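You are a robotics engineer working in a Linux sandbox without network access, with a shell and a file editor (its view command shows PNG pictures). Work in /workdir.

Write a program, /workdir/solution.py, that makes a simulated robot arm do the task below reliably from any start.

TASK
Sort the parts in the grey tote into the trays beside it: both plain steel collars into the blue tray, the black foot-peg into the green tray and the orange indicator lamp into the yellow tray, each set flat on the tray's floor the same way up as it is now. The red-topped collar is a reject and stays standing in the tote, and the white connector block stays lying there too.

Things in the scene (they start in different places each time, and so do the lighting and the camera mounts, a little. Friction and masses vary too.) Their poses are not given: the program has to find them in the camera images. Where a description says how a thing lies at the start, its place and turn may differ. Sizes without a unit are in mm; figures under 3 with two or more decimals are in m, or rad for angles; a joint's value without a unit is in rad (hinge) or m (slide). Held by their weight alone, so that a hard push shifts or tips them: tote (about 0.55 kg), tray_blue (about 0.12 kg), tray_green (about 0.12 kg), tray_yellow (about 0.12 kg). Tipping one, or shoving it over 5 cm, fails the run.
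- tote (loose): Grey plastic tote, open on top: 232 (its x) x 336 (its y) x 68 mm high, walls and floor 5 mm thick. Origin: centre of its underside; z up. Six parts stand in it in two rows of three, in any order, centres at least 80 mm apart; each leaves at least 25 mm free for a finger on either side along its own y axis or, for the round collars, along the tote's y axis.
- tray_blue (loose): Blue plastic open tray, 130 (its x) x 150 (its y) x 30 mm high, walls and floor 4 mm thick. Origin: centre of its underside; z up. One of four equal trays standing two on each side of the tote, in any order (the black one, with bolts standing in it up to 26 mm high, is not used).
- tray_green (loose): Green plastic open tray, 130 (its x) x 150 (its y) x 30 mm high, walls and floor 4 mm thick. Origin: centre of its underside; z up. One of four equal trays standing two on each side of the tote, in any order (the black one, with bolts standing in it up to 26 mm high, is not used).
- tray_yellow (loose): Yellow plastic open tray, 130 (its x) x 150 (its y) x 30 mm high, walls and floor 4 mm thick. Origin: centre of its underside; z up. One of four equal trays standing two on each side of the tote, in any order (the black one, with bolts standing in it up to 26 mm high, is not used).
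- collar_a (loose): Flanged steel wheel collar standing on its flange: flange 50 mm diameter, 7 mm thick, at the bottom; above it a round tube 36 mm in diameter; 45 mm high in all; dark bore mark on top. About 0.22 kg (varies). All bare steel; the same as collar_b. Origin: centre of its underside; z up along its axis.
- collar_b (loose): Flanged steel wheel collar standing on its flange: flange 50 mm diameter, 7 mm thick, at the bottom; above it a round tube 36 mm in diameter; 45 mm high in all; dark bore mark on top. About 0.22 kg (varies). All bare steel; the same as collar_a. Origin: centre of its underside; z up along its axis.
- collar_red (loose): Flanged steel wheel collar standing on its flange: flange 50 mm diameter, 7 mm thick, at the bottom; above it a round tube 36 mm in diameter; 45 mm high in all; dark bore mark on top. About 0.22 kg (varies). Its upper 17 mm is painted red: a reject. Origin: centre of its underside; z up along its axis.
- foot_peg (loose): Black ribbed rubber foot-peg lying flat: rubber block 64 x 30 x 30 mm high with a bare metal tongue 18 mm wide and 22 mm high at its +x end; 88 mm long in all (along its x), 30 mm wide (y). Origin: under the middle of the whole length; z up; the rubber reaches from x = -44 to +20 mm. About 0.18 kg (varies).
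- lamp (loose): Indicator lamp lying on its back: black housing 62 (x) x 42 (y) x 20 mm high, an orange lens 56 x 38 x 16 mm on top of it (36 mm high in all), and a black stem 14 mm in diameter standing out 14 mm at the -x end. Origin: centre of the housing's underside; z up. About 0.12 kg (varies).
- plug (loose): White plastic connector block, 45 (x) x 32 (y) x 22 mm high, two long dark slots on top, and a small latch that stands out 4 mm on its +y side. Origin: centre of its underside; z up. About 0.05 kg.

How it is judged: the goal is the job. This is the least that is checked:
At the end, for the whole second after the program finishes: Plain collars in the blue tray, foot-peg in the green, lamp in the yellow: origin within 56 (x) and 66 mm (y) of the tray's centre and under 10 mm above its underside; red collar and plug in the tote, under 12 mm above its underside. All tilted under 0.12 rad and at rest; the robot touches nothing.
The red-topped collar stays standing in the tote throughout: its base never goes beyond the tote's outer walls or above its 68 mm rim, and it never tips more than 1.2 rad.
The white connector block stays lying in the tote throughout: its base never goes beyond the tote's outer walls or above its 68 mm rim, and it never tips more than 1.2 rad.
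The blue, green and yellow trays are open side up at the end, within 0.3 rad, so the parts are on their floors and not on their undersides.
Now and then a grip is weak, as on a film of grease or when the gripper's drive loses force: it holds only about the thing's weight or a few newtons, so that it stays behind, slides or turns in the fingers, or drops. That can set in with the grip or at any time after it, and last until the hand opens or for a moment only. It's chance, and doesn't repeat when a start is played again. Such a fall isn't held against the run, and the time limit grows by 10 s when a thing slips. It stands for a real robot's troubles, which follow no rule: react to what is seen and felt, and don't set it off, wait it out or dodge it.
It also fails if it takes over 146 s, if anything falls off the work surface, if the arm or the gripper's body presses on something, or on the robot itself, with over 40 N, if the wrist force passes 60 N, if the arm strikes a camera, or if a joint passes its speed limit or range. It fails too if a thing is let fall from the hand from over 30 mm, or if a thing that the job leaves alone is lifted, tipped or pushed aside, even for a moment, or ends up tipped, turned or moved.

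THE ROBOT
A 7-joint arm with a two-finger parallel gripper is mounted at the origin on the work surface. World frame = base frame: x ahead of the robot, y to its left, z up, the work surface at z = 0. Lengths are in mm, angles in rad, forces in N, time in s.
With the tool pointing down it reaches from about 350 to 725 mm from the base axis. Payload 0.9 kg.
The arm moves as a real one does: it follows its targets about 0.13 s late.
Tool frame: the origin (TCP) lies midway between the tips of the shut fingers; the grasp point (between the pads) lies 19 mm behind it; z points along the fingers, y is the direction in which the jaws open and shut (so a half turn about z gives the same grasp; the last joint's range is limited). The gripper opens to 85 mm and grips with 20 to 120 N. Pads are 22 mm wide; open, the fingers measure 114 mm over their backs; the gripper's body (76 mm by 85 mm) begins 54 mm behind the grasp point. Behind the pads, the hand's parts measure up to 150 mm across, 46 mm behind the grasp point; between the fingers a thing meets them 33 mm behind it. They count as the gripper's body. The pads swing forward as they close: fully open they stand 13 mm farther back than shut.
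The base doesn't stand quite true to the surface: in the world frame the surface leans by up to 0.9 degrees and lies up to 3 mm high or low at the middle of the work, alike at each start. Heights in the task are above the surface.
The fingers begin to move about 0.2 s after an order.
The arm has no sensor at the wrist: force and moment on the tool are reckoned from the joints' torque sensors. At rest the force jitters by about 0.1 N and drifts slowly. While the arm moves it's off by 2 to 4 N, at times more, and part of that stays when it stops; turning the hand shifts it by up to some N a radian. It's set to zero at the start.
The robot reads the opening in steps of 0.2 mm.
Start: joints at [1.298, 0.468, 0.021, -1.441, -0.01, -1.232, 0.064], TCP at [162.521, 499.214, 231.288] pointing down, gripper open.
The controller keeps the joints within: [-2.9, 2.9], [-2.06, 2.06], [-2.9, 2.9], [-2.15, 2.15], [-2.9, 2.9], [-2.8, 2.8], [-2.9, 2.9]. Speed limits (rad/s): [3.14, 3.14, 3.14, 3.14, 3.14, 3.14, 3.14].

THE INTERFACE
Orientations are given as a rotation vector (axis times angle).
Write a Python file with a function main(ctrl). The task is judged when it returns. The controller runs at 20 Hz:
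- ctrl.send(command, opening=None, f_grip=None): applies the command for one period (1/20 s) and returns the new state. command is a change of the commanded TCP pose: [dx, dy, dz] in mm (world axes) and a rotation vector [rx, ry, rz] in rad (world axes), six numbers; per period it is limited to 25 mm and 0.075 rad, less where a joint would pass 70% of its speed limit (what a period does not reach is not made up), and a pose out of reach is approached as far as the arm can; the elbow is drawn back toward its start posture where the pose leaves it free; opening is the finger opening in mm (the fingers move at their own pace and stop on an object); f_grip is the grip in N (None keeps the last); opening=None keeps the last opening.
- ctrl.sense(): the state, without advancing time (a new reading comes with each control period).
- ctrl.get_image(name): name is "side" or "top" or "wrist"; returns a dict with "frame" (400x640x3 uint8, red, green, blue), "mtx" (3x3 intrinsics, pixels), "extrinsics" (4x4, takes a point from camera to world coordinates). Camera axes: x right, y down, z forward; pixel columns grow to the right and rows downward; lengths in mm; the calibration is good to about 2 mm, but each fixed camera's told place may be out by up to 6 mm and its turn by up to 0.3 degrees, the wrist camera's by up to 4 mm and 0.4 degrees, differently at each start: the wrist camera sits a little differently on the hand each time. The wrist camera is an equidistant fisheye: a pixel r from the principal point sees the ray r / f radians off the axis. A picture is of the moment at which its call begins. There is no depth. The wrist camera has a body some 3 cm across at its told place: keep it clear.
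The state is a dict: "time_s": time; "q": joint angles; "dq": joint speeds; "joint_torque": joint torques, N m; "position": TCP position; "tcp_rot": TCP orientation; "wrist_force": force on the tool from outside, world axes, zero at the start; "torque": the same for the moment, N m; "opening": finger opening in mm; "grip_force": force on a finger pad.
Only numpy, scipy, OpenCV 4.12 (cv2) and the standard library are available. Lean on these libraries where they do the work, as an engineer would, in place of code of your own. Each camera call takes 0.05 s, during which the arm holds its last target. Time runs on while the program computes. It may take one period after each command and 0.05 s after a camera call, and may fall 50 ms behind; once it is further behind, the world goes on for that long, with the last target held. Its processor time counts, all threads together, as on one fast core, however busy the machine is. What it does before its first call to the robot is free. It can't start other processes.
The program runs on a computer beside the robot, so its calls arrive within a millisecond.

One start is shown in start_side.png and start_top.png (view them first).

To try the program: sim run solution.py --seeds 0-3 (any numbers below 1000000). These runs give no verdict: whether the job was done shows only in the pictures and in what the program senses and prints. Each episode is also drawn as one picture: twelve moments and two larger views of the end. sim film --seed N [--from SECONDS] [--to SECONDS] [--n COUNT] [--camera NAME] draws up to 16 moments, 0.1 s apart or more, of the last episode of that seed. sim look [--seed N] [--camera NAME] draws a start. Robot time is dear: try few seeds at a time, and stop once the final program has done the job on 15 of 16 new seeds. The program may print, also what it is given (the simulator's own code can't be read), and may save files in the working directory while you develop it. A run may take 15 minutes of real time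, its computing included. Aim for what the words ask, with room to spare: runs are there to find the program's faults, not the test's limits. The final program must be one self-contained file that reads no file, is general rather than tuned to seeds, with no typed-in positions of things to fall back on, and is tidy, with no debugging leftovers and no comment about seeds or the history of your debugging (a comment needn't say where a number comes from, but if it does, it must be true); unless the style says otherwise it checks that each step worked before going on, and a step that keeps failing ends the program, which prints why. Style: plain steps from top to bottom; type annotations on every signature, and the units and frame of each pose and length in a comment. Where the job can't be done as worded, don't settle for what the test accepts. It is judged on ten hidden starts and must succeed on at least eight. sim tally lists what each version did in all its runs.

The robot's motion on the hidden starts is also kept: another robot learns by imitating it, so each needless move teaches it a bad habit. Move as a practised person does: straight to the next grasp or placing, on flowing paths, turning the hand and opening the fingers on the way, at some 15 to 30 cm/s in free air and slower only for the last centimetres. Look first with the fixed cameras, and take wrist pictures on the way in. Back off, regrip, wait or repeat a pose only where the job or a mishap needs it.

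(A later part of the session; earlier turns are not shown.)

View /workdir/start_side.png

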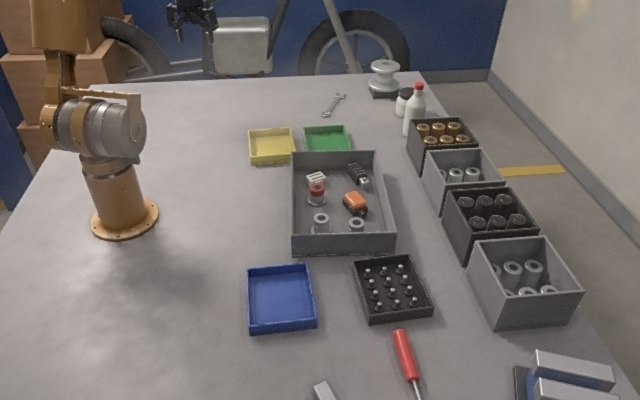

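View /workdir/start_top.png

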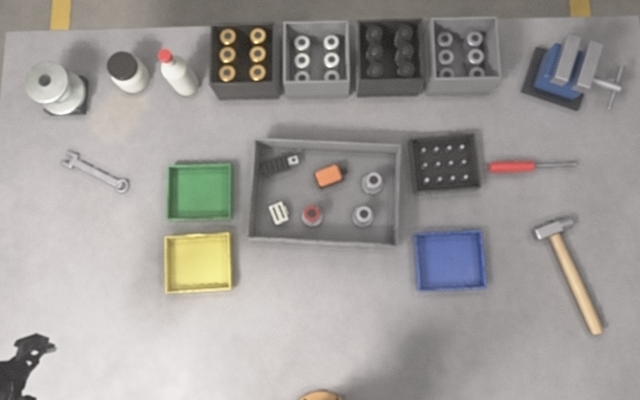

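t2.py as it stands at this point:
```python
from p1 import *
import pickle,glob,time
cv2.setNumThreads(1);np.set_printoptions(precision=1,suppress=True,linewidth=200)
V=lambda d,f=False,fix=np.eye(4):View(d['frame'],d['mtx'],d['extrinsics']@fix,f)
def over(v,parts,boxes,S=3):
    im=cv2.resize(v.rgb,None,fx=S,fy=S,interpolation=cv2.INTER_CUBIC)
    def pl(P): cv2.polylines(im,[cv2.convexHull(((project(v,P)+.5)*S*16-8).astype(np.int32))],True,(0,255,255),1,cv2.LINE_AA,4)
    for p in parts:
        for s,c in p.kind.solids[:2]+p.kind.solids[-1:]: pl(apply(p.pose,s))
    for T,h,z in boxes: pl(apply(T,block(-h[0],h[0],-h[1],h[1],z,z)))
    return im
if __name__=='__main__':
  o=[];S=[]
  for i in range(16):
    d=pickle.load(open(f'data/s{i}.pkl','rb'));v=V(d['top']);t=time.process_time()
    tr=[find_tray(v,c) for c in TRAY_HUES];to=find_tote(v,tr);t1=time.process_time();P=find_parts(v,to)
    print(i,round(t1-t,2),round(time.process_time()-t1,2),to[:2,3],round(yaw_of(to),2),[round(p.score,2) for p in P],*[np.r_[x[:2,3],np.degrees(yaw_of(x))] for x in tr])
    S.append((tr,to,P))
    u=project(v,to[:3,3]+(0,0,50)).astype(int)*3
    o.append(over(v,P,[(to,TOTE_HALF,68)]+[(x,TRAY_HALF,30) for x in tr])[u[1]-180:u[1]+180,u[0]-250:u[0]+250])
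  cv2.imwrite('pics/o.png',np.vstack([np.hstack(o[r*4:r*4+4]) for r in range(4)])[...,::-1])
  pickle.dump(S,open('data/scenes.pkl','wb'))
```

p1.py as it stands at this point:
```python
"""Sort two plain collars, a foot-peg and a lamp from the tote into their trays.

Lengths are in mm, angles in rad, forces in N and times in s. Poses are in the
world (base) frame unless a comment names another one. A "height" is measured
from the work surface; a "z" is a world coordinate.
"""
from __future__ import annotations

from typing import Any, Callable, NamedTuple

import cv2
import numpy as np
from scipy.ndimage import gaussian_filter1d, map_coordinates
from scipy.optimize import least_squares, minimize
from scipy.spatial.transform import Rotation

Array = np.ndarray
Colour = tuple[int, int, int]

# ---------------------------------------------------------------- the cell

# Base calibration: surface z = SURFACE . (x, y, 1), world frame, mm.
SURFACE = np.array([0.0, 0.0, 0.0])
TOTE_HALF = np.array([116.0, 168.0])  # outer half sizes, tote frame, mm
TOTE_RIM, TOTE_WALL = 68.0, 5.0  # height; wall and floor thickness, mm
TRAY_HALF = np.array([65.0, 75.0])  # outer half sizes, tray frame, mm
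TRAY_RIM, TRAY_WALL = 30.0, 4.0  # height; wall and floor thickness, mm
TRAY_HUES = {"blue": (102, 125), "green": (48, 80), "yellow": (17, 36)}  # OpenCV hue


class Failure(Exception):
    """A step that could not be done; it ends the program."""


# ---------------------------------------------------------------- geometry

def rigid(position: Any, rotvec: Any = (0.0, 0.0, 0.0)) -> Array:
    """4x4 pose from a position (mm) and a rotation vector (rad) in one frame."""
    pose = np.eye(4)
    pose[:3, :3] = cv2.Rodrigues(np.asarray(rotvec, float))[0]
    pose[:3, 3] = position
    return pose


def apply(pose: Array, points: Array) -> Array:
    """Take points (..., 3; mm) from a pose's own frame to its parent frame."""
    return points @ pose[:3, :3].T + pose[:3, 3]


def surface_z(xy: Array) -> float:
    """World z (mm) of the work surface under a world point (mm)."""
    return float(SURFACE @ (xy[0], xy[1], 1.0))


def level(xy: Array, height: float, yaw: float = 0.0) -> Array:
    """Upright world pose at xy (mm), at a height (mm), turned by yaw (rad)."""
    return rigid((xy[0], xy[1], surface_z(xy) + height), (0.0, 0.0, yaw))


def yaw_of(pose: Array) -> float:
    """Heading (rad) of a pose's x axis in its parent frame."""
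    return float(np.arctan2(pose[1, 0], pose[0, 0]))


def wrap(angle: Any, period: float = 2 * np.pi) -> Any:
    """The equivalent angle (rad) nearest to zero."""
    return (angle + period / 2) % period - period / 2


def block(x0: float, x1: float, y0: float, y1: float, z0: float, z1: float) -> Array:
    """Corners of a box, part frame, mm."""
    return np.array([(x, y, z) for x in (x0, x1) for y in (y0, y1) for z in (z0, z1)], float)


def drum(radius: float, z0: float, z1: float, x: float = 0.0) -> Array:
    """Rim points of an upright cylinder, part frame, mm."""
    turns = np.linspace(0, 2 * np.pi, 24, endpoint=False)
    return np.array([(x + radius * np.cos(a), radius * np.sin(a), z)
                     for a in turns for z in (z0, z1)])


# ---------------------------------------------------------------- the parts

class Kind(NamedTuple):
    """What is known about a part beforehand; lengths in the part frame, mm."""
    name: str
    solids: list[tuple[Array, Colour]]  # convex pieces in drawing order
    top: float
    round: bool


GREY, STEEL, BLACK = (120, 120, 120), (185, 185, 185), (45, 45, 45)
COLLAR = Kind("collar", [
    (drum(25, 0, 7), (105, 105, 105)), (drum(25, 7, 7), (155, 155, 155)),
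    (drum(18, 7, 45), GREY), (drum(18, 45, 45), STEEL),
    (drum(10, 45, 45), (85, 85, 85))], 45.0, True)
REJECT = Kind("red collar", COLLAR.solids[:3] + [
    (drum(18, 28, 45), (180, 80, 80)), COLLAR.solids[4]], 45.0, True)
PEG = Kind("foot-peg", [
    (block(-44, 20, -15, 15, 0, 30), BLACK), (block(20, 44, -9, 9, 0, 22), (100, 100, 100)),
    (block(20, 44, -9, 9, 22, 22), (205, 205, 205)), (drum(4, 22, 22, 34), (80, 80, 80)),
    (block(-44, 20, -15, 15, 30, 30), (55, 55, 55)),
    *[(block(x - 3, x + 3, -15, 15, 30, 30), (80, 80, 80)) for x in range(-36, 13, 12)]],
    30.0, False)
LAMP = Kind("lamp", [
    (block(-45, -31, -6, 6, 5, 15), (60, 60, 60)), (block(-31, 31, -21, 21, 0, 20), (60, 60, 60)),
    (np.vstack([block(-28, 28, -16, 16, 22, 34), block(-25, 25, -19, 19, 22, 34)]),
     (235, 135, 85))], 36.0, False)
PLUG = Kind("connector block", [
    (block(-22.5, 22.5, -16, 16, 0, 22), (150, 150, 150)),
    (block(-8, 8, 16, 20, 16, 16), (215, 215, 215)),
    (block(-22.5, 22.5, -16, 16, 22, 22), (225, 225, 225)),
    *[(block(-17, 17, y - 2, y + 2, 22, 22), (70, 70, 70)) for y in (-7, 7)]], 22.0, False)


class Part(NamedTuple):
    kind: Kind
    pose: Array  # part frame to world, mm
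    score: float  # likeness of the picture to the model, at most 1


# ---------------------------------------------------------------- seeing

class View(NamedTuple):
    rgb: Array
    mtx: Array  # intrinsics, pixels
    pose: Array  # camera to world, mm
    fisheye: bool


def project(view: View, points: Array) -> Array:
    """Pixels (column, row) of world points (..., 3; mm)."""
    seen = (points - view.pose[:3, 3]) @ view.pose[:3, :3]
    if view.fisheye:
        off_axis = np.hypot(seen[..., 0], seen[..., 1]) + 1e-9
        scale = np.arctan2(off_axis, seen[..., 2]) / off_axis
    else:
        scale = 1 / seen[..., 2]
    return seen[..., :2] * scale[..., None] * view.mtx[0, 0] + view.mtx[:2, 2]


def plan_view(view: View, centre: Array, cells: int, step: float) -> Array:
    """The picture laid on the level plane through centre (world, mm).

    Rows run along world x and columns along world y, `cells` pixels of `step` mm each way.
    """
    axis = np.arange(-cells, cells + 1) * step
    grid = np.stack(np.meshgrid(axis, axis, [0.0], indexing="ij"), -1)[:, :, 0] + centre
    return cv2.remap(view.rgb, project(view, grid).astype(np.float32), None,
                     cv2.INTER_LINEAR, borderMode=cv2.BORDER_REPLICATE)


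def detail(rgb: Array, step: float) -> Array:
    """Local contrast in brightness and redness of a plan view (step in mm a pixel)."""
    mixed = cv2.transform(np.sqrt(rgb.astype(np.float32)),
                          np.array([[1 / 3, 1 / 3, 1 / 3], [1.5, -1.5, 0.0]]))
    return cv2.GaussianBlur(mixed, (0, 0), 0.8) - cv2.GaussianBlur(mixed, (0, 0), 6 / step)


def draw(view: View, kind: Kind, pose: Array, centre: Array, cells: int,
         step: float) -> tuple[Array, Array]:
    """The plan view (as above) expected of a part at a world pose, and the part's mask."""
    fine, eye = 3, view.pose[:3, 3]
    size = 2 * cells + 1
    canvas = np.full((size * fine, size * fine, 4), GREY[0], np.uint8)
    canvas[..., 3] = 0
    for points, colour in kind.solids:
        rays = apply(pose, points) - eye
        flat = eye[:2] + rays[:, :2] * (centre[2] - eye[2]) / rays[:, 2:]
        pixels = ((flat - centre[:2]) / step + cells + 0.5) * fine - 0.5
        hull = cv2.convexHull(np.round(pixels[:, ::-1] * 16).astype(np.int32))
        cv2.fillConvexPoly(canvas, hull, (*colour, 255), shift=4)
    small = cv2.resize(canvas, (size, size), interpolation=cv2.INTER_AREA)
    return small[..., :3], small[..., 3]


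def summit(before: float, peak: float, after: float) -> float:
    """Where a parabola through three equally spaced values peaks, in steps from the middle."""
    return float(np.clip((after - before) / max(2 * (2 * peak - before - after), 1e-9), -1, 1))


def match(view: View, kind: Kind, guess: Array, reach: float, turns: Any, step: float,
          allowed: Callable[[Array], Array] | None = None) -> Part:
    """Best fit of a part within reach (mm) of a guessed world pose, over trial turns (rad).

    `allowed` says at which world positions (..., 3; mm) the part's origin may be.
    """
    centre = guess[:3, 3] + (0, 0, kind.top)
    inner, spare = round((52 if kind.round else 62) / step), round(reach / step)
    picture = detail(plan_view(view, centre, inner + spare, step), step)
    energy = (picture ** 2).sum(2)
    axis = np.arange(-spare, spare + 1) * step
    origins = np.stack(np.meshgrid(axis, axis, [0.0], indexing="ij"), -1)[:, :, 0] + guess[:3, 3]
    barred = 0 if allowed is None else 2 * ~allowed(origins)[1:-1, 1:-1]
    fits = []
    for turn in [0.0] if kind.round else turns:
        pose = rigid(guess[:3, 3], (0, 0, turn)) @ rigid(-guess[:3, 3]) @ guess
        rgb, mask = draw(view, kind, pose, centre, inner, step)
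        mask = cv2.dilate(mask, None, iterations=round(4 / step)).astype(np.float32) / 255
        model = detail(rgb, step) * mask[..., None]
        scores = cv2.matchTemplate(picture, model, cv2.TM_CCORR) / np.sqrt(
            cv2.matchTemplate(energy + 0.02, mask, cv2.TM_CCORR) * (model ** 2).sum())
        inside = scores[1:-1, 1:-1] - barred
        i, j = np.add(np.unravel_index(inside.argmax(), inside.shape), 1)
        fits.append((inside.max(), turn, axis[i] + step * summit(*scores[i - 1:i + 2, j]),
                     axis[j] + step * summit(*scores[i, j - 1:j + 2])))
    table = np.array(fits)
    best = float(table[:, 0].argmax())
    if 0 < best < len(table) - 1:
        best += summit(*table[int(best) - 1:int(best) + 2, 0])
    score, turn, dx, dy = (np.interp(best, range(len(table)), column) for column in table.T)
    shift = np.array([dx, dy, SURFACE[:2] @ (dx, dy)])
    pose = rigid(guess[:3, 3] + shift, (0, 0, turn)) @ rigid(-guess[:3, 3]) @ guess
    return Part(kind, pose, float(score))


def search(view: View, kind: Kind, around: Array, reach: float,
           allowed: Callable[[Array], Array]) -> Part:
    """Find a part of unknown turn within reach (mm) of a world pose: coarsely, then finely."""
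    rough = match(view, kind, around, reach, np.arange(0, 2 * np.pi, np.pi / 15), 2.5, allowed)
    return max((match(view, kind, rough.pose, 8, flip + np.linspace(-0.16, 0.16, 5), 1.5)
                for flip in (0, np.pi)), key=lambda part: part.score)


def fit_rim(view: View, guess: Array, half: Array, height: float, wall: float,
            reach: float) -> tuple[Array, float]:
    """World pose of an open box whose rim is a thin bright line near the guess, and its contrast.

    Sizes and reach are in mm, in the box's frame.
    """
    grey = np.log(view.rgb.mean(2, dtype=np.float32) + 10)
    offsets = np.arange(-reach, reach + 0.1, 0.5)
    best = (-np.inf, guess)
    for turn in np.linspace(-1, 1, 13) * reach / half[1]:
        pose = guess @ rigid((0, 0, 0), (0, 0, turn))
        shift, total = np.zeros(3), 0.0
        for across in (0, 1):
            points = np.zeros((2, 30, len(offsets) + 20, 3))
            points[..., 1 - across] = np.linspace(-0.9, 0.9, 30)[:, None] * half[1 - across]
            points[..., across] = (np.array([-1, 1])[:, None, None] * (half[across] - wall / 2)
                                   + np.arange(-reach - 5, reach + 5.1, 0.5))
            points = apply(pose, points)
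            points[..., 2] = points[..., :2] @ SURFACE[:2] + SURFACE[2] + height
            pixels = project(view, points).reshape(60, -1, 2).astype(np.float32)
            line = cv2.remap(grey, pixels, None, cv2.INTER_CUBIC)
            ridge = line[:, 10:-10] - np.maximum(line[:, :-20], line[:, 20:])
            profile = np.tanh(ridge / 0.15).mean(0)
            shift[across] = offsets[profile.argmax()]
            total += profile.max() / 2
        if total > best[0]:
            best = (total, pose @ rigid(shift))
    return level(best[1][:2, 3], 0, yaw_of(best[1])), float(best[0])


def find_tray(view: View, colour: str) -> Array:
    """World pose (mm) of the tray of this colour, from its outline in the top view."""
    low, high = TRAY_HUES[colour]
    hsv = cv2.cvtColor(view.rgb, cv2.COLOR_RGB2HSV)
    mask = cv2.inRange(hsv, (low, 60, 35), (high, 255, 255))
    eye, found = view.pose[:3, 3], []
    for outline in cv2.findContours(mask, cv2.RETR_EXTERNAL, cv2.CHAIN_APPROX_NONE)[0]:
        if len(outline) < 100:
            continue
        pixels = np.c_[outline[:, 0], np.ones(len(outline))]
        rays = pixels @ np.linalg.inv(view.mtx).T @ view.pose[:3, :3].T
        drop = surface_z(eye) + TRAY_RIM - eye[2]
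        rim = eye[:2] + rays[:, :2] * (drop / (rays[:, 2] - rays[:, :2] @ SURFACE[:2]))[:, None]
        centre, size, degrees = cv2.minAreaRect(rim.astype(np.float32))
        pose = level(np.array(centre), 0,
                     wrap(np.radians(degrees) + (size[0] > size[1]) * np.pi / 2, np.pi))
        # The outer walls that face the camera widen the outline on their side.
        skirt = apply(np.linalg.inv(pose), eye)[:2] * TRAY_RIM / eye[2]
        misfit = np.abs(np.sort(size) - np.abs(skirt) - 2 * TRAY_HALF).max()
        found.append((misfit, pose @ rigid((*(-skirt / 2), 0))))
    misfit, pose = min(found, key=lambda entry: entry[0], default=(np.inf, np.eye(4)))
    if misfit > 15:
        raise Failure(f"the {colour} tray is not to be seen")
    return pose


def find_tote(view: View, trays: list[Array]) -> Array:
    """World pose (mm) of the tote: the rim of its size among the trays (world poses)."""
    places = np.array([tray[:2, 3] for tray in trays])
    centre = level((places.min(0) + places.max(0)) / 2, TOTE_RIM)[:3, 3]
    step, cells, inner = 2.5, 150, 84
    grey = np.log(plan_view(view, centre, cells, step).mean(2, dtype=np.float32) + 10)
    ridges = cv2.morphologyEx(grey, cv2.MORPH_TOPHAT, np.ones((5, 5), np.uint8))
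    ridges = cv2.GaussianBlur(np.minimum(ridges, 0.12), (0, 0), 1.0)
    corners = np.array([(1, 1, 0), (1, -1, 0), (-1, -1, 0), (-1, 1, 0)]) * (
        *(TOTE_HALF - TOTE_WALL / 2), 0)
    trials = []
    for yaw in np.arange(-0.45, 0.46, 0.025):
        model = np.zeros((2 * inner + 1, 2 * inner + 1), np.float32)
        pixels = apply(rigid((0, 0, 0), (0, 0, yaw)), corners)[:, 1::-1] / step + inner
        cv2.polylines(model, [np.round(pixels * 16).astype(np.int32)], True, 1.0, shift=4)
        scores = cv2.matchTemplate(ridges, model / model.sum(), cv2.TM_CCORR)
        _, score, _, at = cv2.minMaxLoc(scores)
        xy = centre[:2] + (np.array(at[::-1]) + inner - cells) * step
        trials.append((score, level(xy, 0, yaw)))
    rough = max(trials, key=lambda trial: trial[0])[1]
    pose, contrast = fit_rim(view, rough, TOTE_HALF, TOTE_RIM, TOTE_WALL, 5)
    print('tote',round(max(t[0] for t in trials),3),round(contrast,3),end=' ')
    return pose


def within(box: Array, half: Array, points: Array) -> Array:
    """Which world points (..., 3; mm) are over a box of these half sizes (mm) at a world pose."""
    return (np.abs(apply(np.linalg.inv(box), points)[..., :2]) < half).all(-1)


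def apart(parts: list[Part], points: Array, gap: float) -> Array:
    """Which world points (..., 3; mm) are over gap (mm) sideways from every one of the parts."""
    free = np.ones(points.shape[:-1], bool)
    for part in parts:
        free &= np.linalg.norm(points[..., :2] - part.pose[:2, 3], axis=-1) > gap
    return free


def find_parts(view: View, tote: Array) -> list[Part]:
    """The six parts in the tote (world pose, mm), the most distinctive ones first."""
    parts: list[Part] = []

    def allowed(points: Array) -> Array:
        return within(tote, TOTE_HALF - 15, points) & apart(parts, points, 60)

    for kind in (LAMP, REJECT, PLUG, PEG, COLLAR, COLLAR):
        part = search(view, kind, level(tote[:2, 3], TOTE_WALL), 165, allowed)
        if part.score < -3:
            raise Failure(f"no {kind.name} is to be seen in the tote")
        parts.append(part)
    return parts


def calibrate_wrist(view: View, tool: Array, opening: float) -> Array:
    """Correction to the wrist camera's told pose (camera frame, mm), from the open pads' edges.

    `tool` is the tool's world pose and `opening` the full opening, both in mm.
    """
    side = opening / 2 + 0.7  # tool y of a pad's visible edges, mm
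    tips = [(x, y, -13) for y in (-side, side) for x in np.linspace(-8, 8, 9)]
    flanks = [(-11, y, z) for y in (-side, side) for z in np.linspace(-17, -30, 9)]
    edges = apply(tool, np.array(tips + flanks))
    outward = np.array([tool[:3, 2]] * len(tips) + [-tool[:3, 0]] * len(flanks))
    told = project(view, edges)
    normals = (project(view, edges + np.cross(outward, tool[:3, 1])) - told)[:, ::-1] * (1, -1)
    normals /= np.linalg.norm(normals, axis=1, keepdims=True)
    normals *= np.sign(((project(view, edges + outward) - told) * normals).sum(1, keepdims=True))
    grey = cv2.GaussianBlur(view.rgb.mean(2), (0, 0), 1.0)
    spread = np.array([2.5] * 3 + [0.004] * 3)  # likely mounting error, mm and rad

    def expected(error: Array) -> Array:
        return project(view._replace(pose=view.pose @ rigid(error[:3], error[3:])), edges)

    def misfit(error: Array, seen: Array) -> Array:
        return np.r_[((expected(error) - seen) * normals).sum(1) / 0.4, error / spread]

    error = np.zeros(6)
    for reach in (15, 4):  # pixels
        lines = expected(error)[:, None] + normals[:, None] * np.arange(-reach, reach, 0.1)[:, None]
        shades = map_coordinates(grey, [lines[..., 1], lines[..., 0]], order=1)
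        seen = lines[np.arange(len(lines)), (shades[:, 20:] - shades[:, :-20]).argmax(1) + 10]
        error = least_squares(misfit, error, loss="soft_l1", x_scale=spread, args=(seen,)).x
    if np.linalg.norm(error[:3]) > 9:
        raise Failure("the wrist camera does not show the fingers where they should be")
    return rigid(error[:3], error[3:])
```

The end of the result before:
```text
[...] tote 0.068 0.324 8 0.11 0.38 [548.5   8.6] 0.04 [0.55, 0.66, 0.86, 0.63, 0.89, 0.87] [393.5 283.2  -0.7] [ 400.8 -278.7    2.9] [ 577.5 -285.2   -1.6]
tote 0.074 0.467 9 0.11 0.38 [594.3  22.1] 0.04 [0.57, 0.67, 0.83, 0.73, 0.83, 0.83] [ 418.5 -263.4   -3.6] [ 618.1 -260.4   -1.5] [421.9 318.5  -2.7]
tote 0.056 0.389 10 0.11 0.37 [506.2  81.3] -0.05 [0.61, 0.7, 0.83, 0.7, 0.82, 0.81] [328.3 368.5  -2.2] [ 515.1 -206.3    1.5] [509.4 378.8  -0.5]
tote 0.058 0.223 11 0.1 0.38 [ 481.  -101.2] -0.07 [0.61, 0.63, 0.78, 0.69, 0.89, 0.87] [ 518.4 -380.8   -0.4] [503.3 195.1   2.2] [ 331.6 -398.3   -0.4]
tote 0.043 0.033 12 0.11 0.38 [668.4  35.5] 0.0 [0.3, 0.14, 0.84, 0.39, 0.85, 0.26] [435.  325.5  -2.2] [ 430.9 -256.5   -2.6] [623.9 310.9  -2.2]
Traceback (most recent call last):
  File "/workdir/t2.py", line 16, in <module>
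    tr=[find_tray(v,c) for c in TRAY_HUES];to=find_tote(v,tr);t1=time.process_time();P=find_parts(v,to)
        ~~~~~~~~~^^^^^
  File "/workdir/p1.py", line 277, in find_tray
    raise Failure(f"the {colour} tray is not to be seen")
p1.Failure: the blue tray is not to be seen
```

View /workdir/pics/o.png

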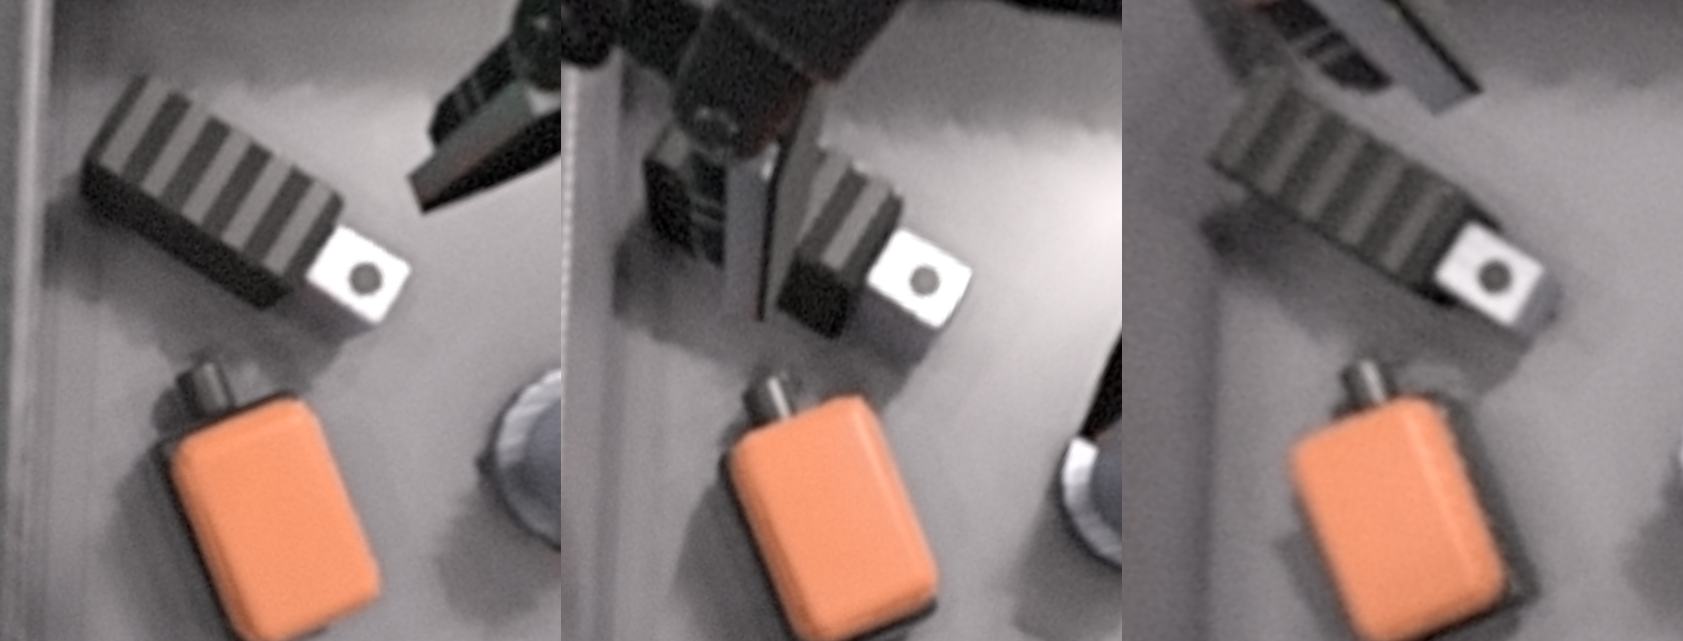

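```bash
cd /workdir; cat > t3.py <<'E'
from t2 import *
o=[]
for i in (6,12,13,2):
    d=pickle.load(open(f'data/s{i}.pkl','rb'));r=[]
    for n in('top','side'):
        p=plan_view(V(d[n]),np.array([540,0,68.]),240,1.25)[80:400];r.append(p)
    v=V(d['top']);L=search(v,LAMP,level([540,0],5),200,None);c=L.pose[:3,3]+(0,0,36)
    a=plan_view(v,c,40,1.5);b=draw(v,LAMP,L.pose,c,40,1.5)[0]
    g=lambda x,k:np.dstack([np.clip(128+detail(x,1.5)[...,k]*50,0,255).astype(np.uint8)]*3)
    r.append(cv2.resize(np.vstack([np.hstack([x,g(x,0),g(x,1)]) for x in(a,b)]),(481,320)))
    o.append(np.hstack(r))
cv2.imwrite('pics/o3.png',np.vstack(o)[...,::-1])
E
python3 t3.py
```

View /workdir/pics/o3.png

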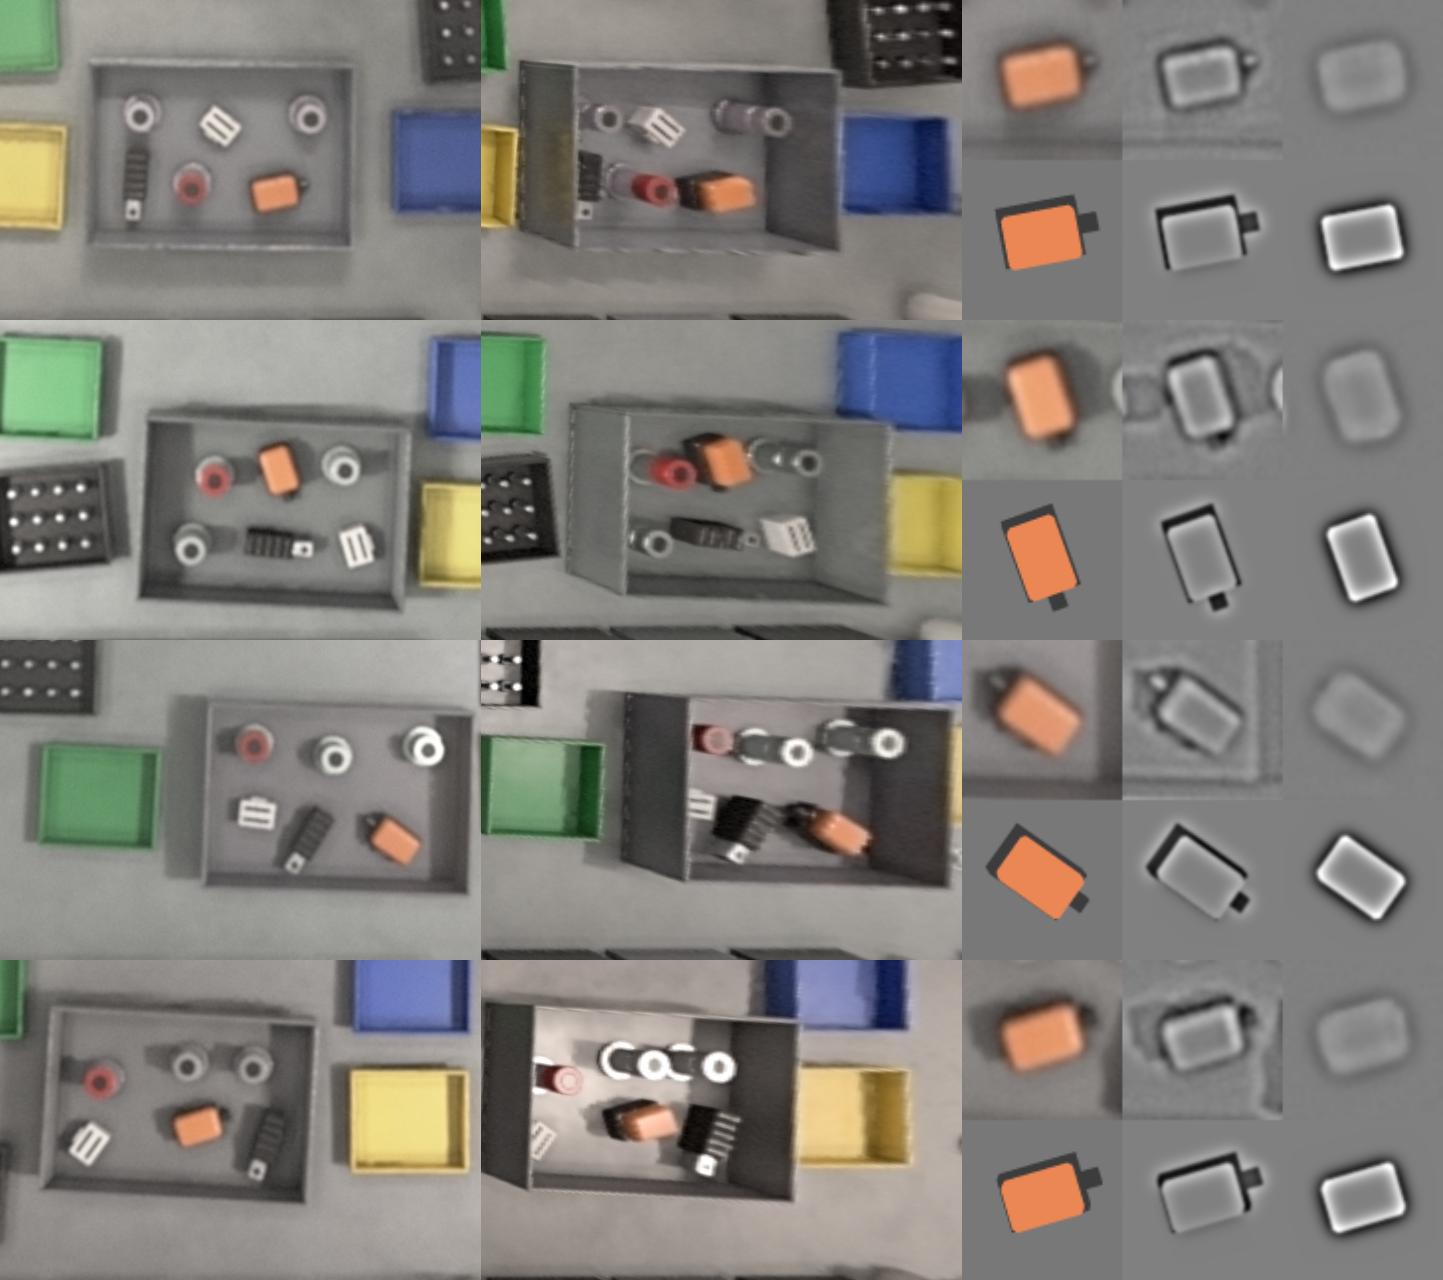

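```bash
cd /workdir; python3 - <<'E'
import re
s=open('p1.py').read()
def swap(name,new):
    global s
    a=s.index('def '+name+'(');b=s.index('\n\n\n',a)
    s=s[:a]+new.strip('\n')+s[b:]
s=s.replace('''    mixed = cv2.transform(np.sqrt(rgb.astype(np.float32)),
                          np.array([[1 / 3, 1 / 3, 1 / 3], [1.5, -1.5, 0.0]]))
''','''    luma, red, _ = cv2.split(cv2.cvtColor(rgb, cv2.COLOR_RGB2YCrCb).astype(np.float32))
    if bleed:
        red = cv2.GaussianBlur(red, (0, 0), bleed / step)
    mixed = cv2.merge([np.sqrt(luma), 0.15 * red])
''').replace('''def detail(rgb: Array, step: float) -> Array:
    """Local contrast in brightness and redness of a plan view (step in mm a pixel)."""''','''def detail(rgb: Array, step: float, bleed: float = 0.0) -> Array:
    """Local contrast in brightness and redness of a plan view of `step` mm a pixel.

    `bleed` (mm) smears the colour of a drawing as the cameras smear it.
    """''')
s=s.replace("model = detail(rgb, step) *","model = detail(rgb, step, bleed) *").replace("    fits = []\n","    bleed = 2.2 * np.linalg.norm(centre - view.pose[:3, 3]) / view.mtx[0, 0]\n    fits = []\n")
swap('fit_rim','''
def fit_rim(view: View, guess: Array, reach: float, turns: Array,
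            step: float) -> tuple[float, Array]:
    """Contrast and world pose of the tote within reach (mm) and turns (rad) of a guessed pose.

    All round the tote, the rim is brighter than what is seen just inside it.
    """
    half = np.round((TOTE_HALF - TOTE_WALL) / step).astype(int)
    spare = round(reach / step)
    cells = half[1] + spare + 4
    middles = np.arange(-spare, spare + 1) + cells
    plan = plan_view(view, guess[:3, 3] + (0, 0, TOTE_RIM), cells + 20, step)
    grey = np.log(cv2.cvtColor(plan, cv2.COLOR_RGB2GRAY).astype(np.float32) + 10)
    fits = []
    for yaw in yaw_of(guess) + turns:
        spin = cv2.getRotationMatrix2D((float(cells + 20),) * 2, -np.degrees(yaw), 1.0)
        square = cv2.warpAffine(grey, spin, grey.shape)[20:-20, 20:-20]
        sides = []
        for axis, slope in enumerate(np.gradient(square, step)):
            window = (2 * half[1], 1) if axis == 0 else (1, 2 * half[0])
            rise = cv2.blur(slope / (np.abs(slope) + 0.03), window)
            sides += [sign * rise.take(middles + sign * half[axis], axis).take(middles, 1 - axis)
                      for sign in (-1, 1)]
        _, score, _, at = cv2.minMaxLoc((np.mean(sides, 0) + np.min(sides, 0)) / 2)
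        shift = (np.array(at[::-1]) - spare) * step
        fits.append((score, level(apply(level(guess[:2, 3], 0, yaw), np.r_[shift, 0]), 0, yaw)))
    return max(fits, key=lambda fit: fit[0])
''')
swap('find_tote','''
def find_tote(view: View, trays: list[Array]) -> Array:
    """World pose (mm) of the tote, which stands among the trays (world poses)."""
    places = np.array([tray[:2, 3] for tray in trays])
    middle = level((places.min(0) + places.max(0)) / 2, 0)
    _, rough = fit_rim(view, middle, 180, np.arange(-0.4, 0.41, 0.025), 3.0)
    contrast, pose = fit_rim(view, rough, 6, np.linspace(-0.024, 0.024, 9), 1.0)
    print('tote',round(_,3),round(contrast,3),end=' ')
    if contrast < 0.2:
        raise Failure("the tote is not to be seen")
    return pose
''')
s=s.replace('''    mask = cv2.inRange(hsv, (low, 60, 35), (high, 255, 255))
    eye, found = view.pose[:3, 3], []
    for outline in cv2.findContours(mask, cv2.RETR_EXTERNAL, cv2.CHAIN_APPROX_NONE)[0]:
''','''    outlines = []
    for saturation in (30, 45, 60, 75, 90):  # glare can bleach a tray
        mask = cv2.inRange(hsv, (low, saturation, 35), (high, 255, 255))
        mask = cv2.morphologyEx(mask, cv2.MORPH_OPEN, None)
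        outlines += cv2.findContours(mask, cv2.RETR_EXTERNAL, cv2.CHAIN_APPROX_NONE)[0]
    eye, found = view.pose[:3, 3], []
    for outline in outlines:
''').replace("    if misfit > 15:","    print(round(misfit,1),end=' ')\n    if misfit > 15:")
open('p1.py','w').write(s)
E
sed -i "s#pics/o.png#pics/o2.png#" t2.py; OMP_NUM_THREADS=1 python3 t2.py
```

```text
2.5 2.9 4.5 tote 0.48 0.531 0 0.15 0.71 [533.5 -74.9] -0.07 [0.84, 0.85, 0.76, 0.69, 0.87, 0.9] [ 364.2 -359.9   -0.4] [542.6 216.4   2.8] [ 541.4 -364.2   -0.1]
0.8 2.0 5.1 tote 0.471 0.571 1 0.13 0.45 [594.1 102.5] 0.07 [0.82, 0.82, 0.82, 0.68, 0.89, 0.86] [ 606.2 -193.1    0.3] [429.5 379.8  -1.1] [ 427.2 -196.5   -0.5]
1.8 0.7 1.3 tote 0.426 0.512 2 0.08 0.45 [523.3 -75.3] -0.06 [0.79, 0.78, 0.85, 0.64, 0.82, 0.82] [372.3 223.   -0.5] [ 377.2 -361.5   -1.4] [550.9 217.9   1.1]
0.8 3.2 2.2 tote 0.416 0.536 3 0.08 0.44 [596.    8.3] 0.01 [0.77, 0.83, 0.75, 0.76, 0.82, 0.82] [635.8 305.6  -0.8] [ 639.6 -271.2    2. ] [ 448.3 -275.1   -0.4]
2.5 3.5 2.2 tote 0.501 0.587 4 0.07 0.41 [539.7  -1.4] -0.06 [0.81, 0.86, 0.79, 0.76, 0.9, 0.88] [367.3 283.5  -0.1] [ 530.9 -294.6    1.8] [ 371.9 -294.6   -1. ]
1.3 1.8 1.9 tote 0.477 0.538 5 0.08 0.38 [572.   28.6] -0.04 [0.74, 0.76, 0.82, 0.58, 0.86, 0.77] [575.9 311.8  -2.1] [ 404.2 -272.2   -2.5] [393.6 305.5  -2. ]
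1.0 2.9 3.4 tote 0.469 0.512 6 0.07 0.41 [533.8 -25.4] -0.02 [0.8, 0.89, 0.86, 0.74, 0.9, 0.87] [552.7 278.2   0.8] [ 371.7 -315.8    2.7] [ 570.2 -305.4   -2.4]
0.6 3.5 3.6 tote 0.515 0.631 7 0.09 0.53 [572.5  34.6] -0.04 [0.72, 0.89, 0.72, 0.68, 0.83, 0.77] [ 399.3 -271.8    1.7] [573.3 311.3   2.6] [397.  302.    0.4]
1.4 0.7 1.8 tote 0.467 0.49 8 0.08 0.5 [550.7   7.8] 0.04 [0.78, 0.84, 0.86, 0.63, 0.88, 0.87] [393.7 283.   -0.7] [ 401.5 -279.1    3. ] [ 578.3 -283.8   -0.7]
1.4 4.7 3.3 tote 0.526 0.57 9 0.11 0.4 [595.   22.3] 0.04 [0.82, 0.83, 0.83, 0.72, 0.83, 0.83] [ 418.5 -263.9   -3.1] [ 618.9 -261.4   -2.2] [424.6 317.   -2.7]
2.7 3.9 3.6 tote 0.44 0.555 10 0.08 0.4 [507.   80.5] -0.05 [0.8, 0.8, 0.83, 0.71, 0.82, 0.81] [328.5 368.5  -2. ] [ 513.9 -204.4    1.6] [509.9 377.9  -1. ]
1.1 1.0 0.5 tote 0.452 0.558 11 0.08 0.43 [ 482.6 -101.1] -0.06 [0.81, 0.87, 0.78, 0.68, 0.89, 0.87] [ 517.2 -381.1   -0.5] [502.7 195.2   2.8] [ 333.8 -397.6   -0.4]
1.9 2.9 3.9 tote 0.368 0.46 12 0.07 0.44 [583.9  39.1] -0.05 [0.8, 0.88, 0.84, 0.75, 0.89, 0.85] [435.3 325.6  -2.3] [ 431.5 -257.6   -2.8] [621.5 309.8  -2.3]
1.5 3.7 0.9 tote 0.307 0.397 13 0.09 0.42 [540.6 124.5] -0.03 [0.74, 0.86, 0.87, 0.71, 0.88, 0.82] [366.1 406.9  -0.4] [ 546.3 -183.9   -2.6] [529.6 407.1   1.2]
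1.7 0.9 0.7 tote 0.497 0.604 14 0.07 0.41 [549.1  20.5] 0.06 [0.77, 0.84, 0.82, 0.76, 0.88, 0.86] [547.9 321.1   3.3] [ 377.7 -270.6    1.4] [375.4 324.8  -2.2]
0.2 2.6 5.0 tote 0.368 0.467 15 0.08 0.43 [546.5 129.3] -0.06 [0.8, 0.87, 0.75, 0.72, 0.88, 0.88] [ 550.5 -174.1   -1. ] [369.1 409.4   0.9] [542.4 404.2   0.9]
```

View /workdir/pics/o2.png

```bash
cd /workdir; cat > probe.py <<'E'
import numpy as np, pickle
from scipy.spatial.transform import Rotation as R
def main(ctrl):
    np.set_printoptions(precision=2,suppress=True,linewidth=200)
    s=ctrl.sense();p=s['position'].copy();r=R.from_rotvec(s['tcp_rot']);log=[]
    def go(q,yaw,T,op=0):
        nonlocal p,r
        r1=R.from_euler('z',yaw)*R.from_euler('x',np.pi);dr=(r1*r.inv()).as_rotvec();dp=np.array(q)-p
        t=np.linspace(0,1,int(T*20)+1)
        for k in np.diff(t*t*(3-2*t)):
            p=p+k*dp;log.append(ctrl.send(np.r_[k*dp,k*dr],op,20))
        r=r1
    for x,y,yaw in ((250,520,1.2),(560,370,.6),(355,60,0),(541,-364,0),(364,-360,0)):
        go([x,y,100],yaw,1.8);go([x,y,22],yaw,.8)
        f0=np.mean([ctrl.send(np.zeros(6))['wrist_force'][2] for _ in range(8)][4:]);tr=[]
        while p[2]>-15:
            p[2]-=.5;s=ctrl.send([0,0,-.5,0,0,0]);tr.append((p[2],s['position'][2],s['wrist_force'][2]-f0))
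            if tr[-1][2]>8:break
        for _ in range(4): s=ctrl.send(np.zeros(6));tr.append((p[2],s['position'][2],s['wrist_force'][2]-f0))
        print(s['position'],s['opening']);print(np.array(tr[-14:]).T)
        go([x,y,100],yaw,.7)
    pickle.dump(log,open('data/probe.pkl','wb'))
E
sim run probe.py --seeds 0; python3 - <<'E'
from p1 import *
import pickle
for i,(tr,to,P) in enumerate(pickle.load(open('data/scenes.pkl','rb'))):
    o=[]
    for p,w in((P[0],21),(P[3],15)):
        T=np.linalg.inv(to)@p.pose
        d=min(next(t for t in range(400) if (np.abs(apply(T,np.array([x,sg*(w+t),0]))[:2])>TOTE_HALF-5).any()) for sg in(-1,1) for x in(-11,11));o.append(d)
    print(i,o,[round(np.linalg.norm(p.pose[:2,3])) for p in P])
E
```

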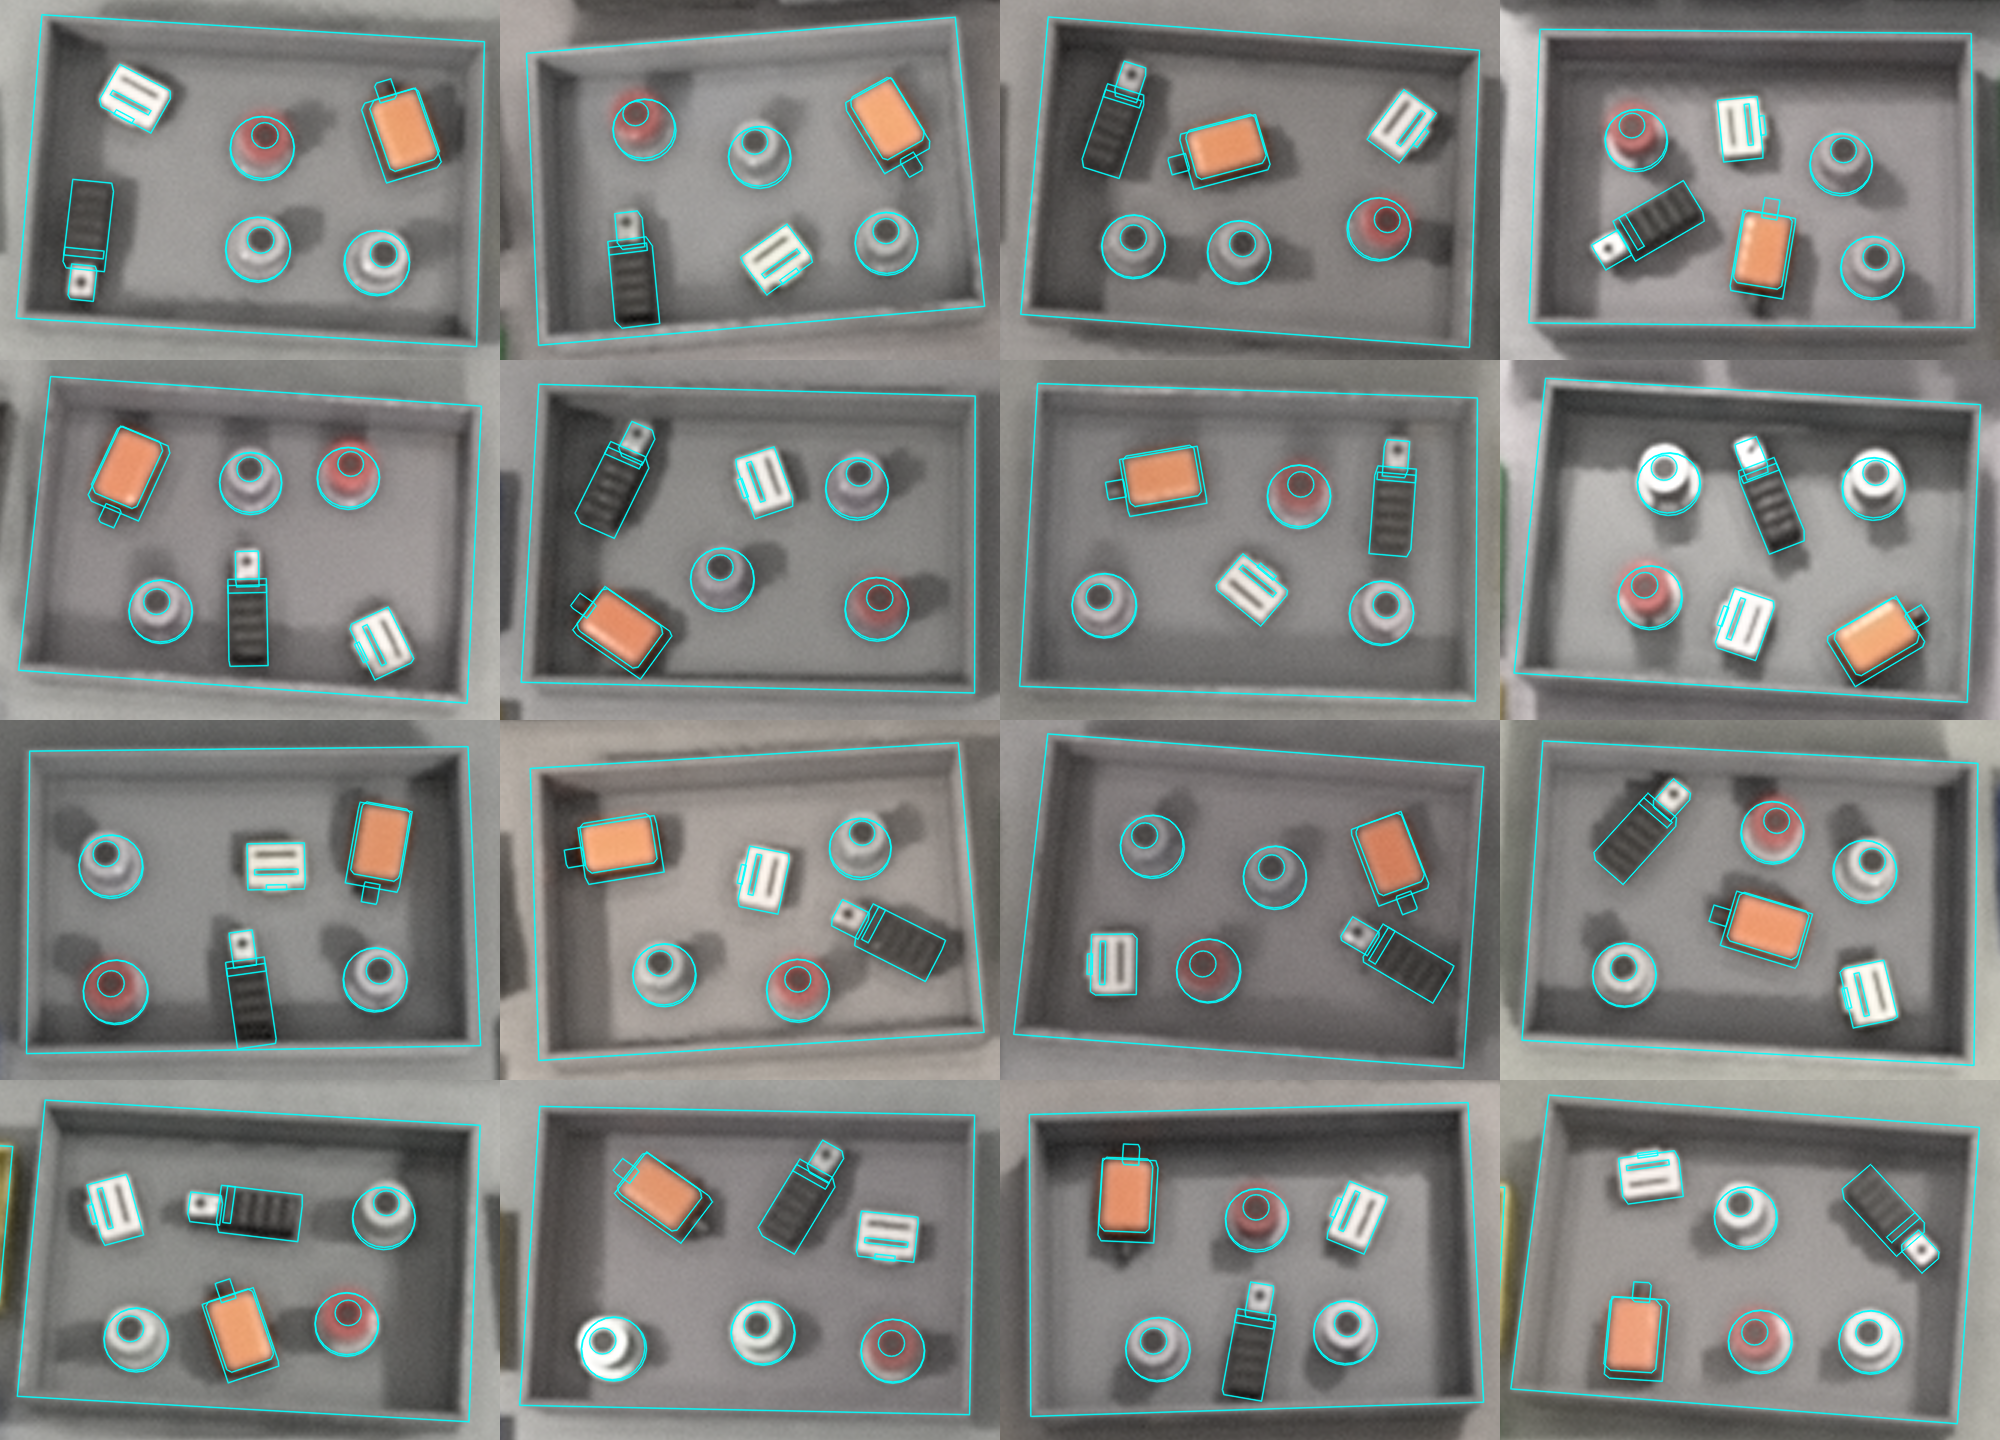

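```text
seed 0: ran (32.25 s)
  peaks (forces smoothed over 0.04 s; joint_speed as a share of its limit): {'wrist_N': 28.49, 'joint_speed': 0.3}
  printed:
    [250.18 520.29  -4.27] -0.0
    [[-2.   -2.5  -3.   -3.5  -4.   -4.5  -5.   -5.5  -6.   -6.5  -6.5  -6.5  -6.5  -6.5 ]
     [-0.24 -0.74 -1.24 -1.74 -2.24 -2.74 -3.24 -3.74 -4.21 -4.25 -4.25 -4.27 -4.27 -4.27]
     [ 0.04  0.31  0.04  0.31  0.14  0.19 -0.03  0.19  4.59  9.49  9.98 12.79 12.88 13.29]]
    [560.18 370.27   0.61] 0.0
    [[ 2.    1.5   1.    0.5   0.   -0.5  -1.   -1.5  -2.   -2.5  -2.5  -2.5  -2.5  -2.5 ]
     [ 3.76  3.26  2.76  2.26  1.76  1.26  0.76  0.68  0.67  0.65  0.64  0.63  0.62  0.61]
     [-0.01 -0.07 -0.18 -0.3  -0.33 -0.34 -0.36  5.47  6.89  8.61 10.87 12.33 13.68 15.11]]
    [355.14  60.3   -1.08] 0.0
    [[ 1.5   1.    0.5   0.   -0.5  -1.   -1.5  -2.   -2.5  -3.   -3.   -3.   -3.   -3.  ]
     [ 3.26  2.76  2.26  1.76  1.26  0.76  0.26 -0.24 -0.74 -1.05 -1.06 -1.07 -1.07 -1.08]
     [-0.12 -0.44 -0.27 -0.19 -0.41 -0.3   0.07  0.21  0.34 21.74 24.09 26.38 27.54 27.99]]
    [ 541.72 -364.37    7.6 ] 0.0
    [[ 9.    8.5   8.    7.5   7.    6.5   6.    5.5   5.    4.5   4.5   4.5   4.5   4.5 ]
     [11.15 10.54  9.96  9.41  8.87  8.34  7.82  7.68  7.67  7.66  7.63  7.62  7.61  7.6 ]
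     [-0.02 -0.19 -0.27 -0.35 -0.56 -0.84 -0.73  6.65  7.59  8.88 12.05 14.06 15.74 17.29]]
    [ 364.14 -359.77    5.13] -0.0
    [[ 7.5   7.    6.5   6.    5.5   5.    4.5   4.    3.5   3.    3.    3.    3.    3.  ]
     [ 9.26  8.76  8.26  7.76  7.26  6.76  6.26  5.76  5.26  5.16  5.16  5.13  5.13  5.13]
     [-0.41 -0.7  -0.71 -0.47 -0.31 -0.41 -0.44 -0.29  0.46 10.43 11.31 14.7  14.48 14.25]]
seed 0 drawn, picture: /workdir/pics/film_20_0.png
1 run
0 [27, 24] [610, 576, 609, 498, 496, 508]
1 [35, 46] [651, 682, 548, 572, 554, 636]
2 [59, 38] [559, 529, 613, 583, 481, 480]
3 [135, 72] [546, 648, 649, 571, 626, 545]
4 [36, 146] [611, 607, 477, 493, 598, 497]
5 [25, 39] [526, 531, 630, 649, 628, 555]
6 [34, 38] [592, 585, 505, 595, 500, 505]
7 [29, 105] [509, 549, 517, 623, 634, 639]
8 [40, 144] [613, 497, 587, 489, 597, 508]
9 [28, 80] [666, 534, 625, 580, 558, 654]
10 [43, 72] [552, 473, 499, 473, 539, 582]
11 [77, 50] [482, 561, 459, 550, 551, 433]
12 [118, 46] [538, 547, 654, 636, 548, 637]
13 [35, 66] [634, 477, 568, 608, 507, 537]
14 [43, 146] [616, 592, 597, 493, 495, 505]
15 [54, 57] [538, 506, 659, 589, 609, 493]
```

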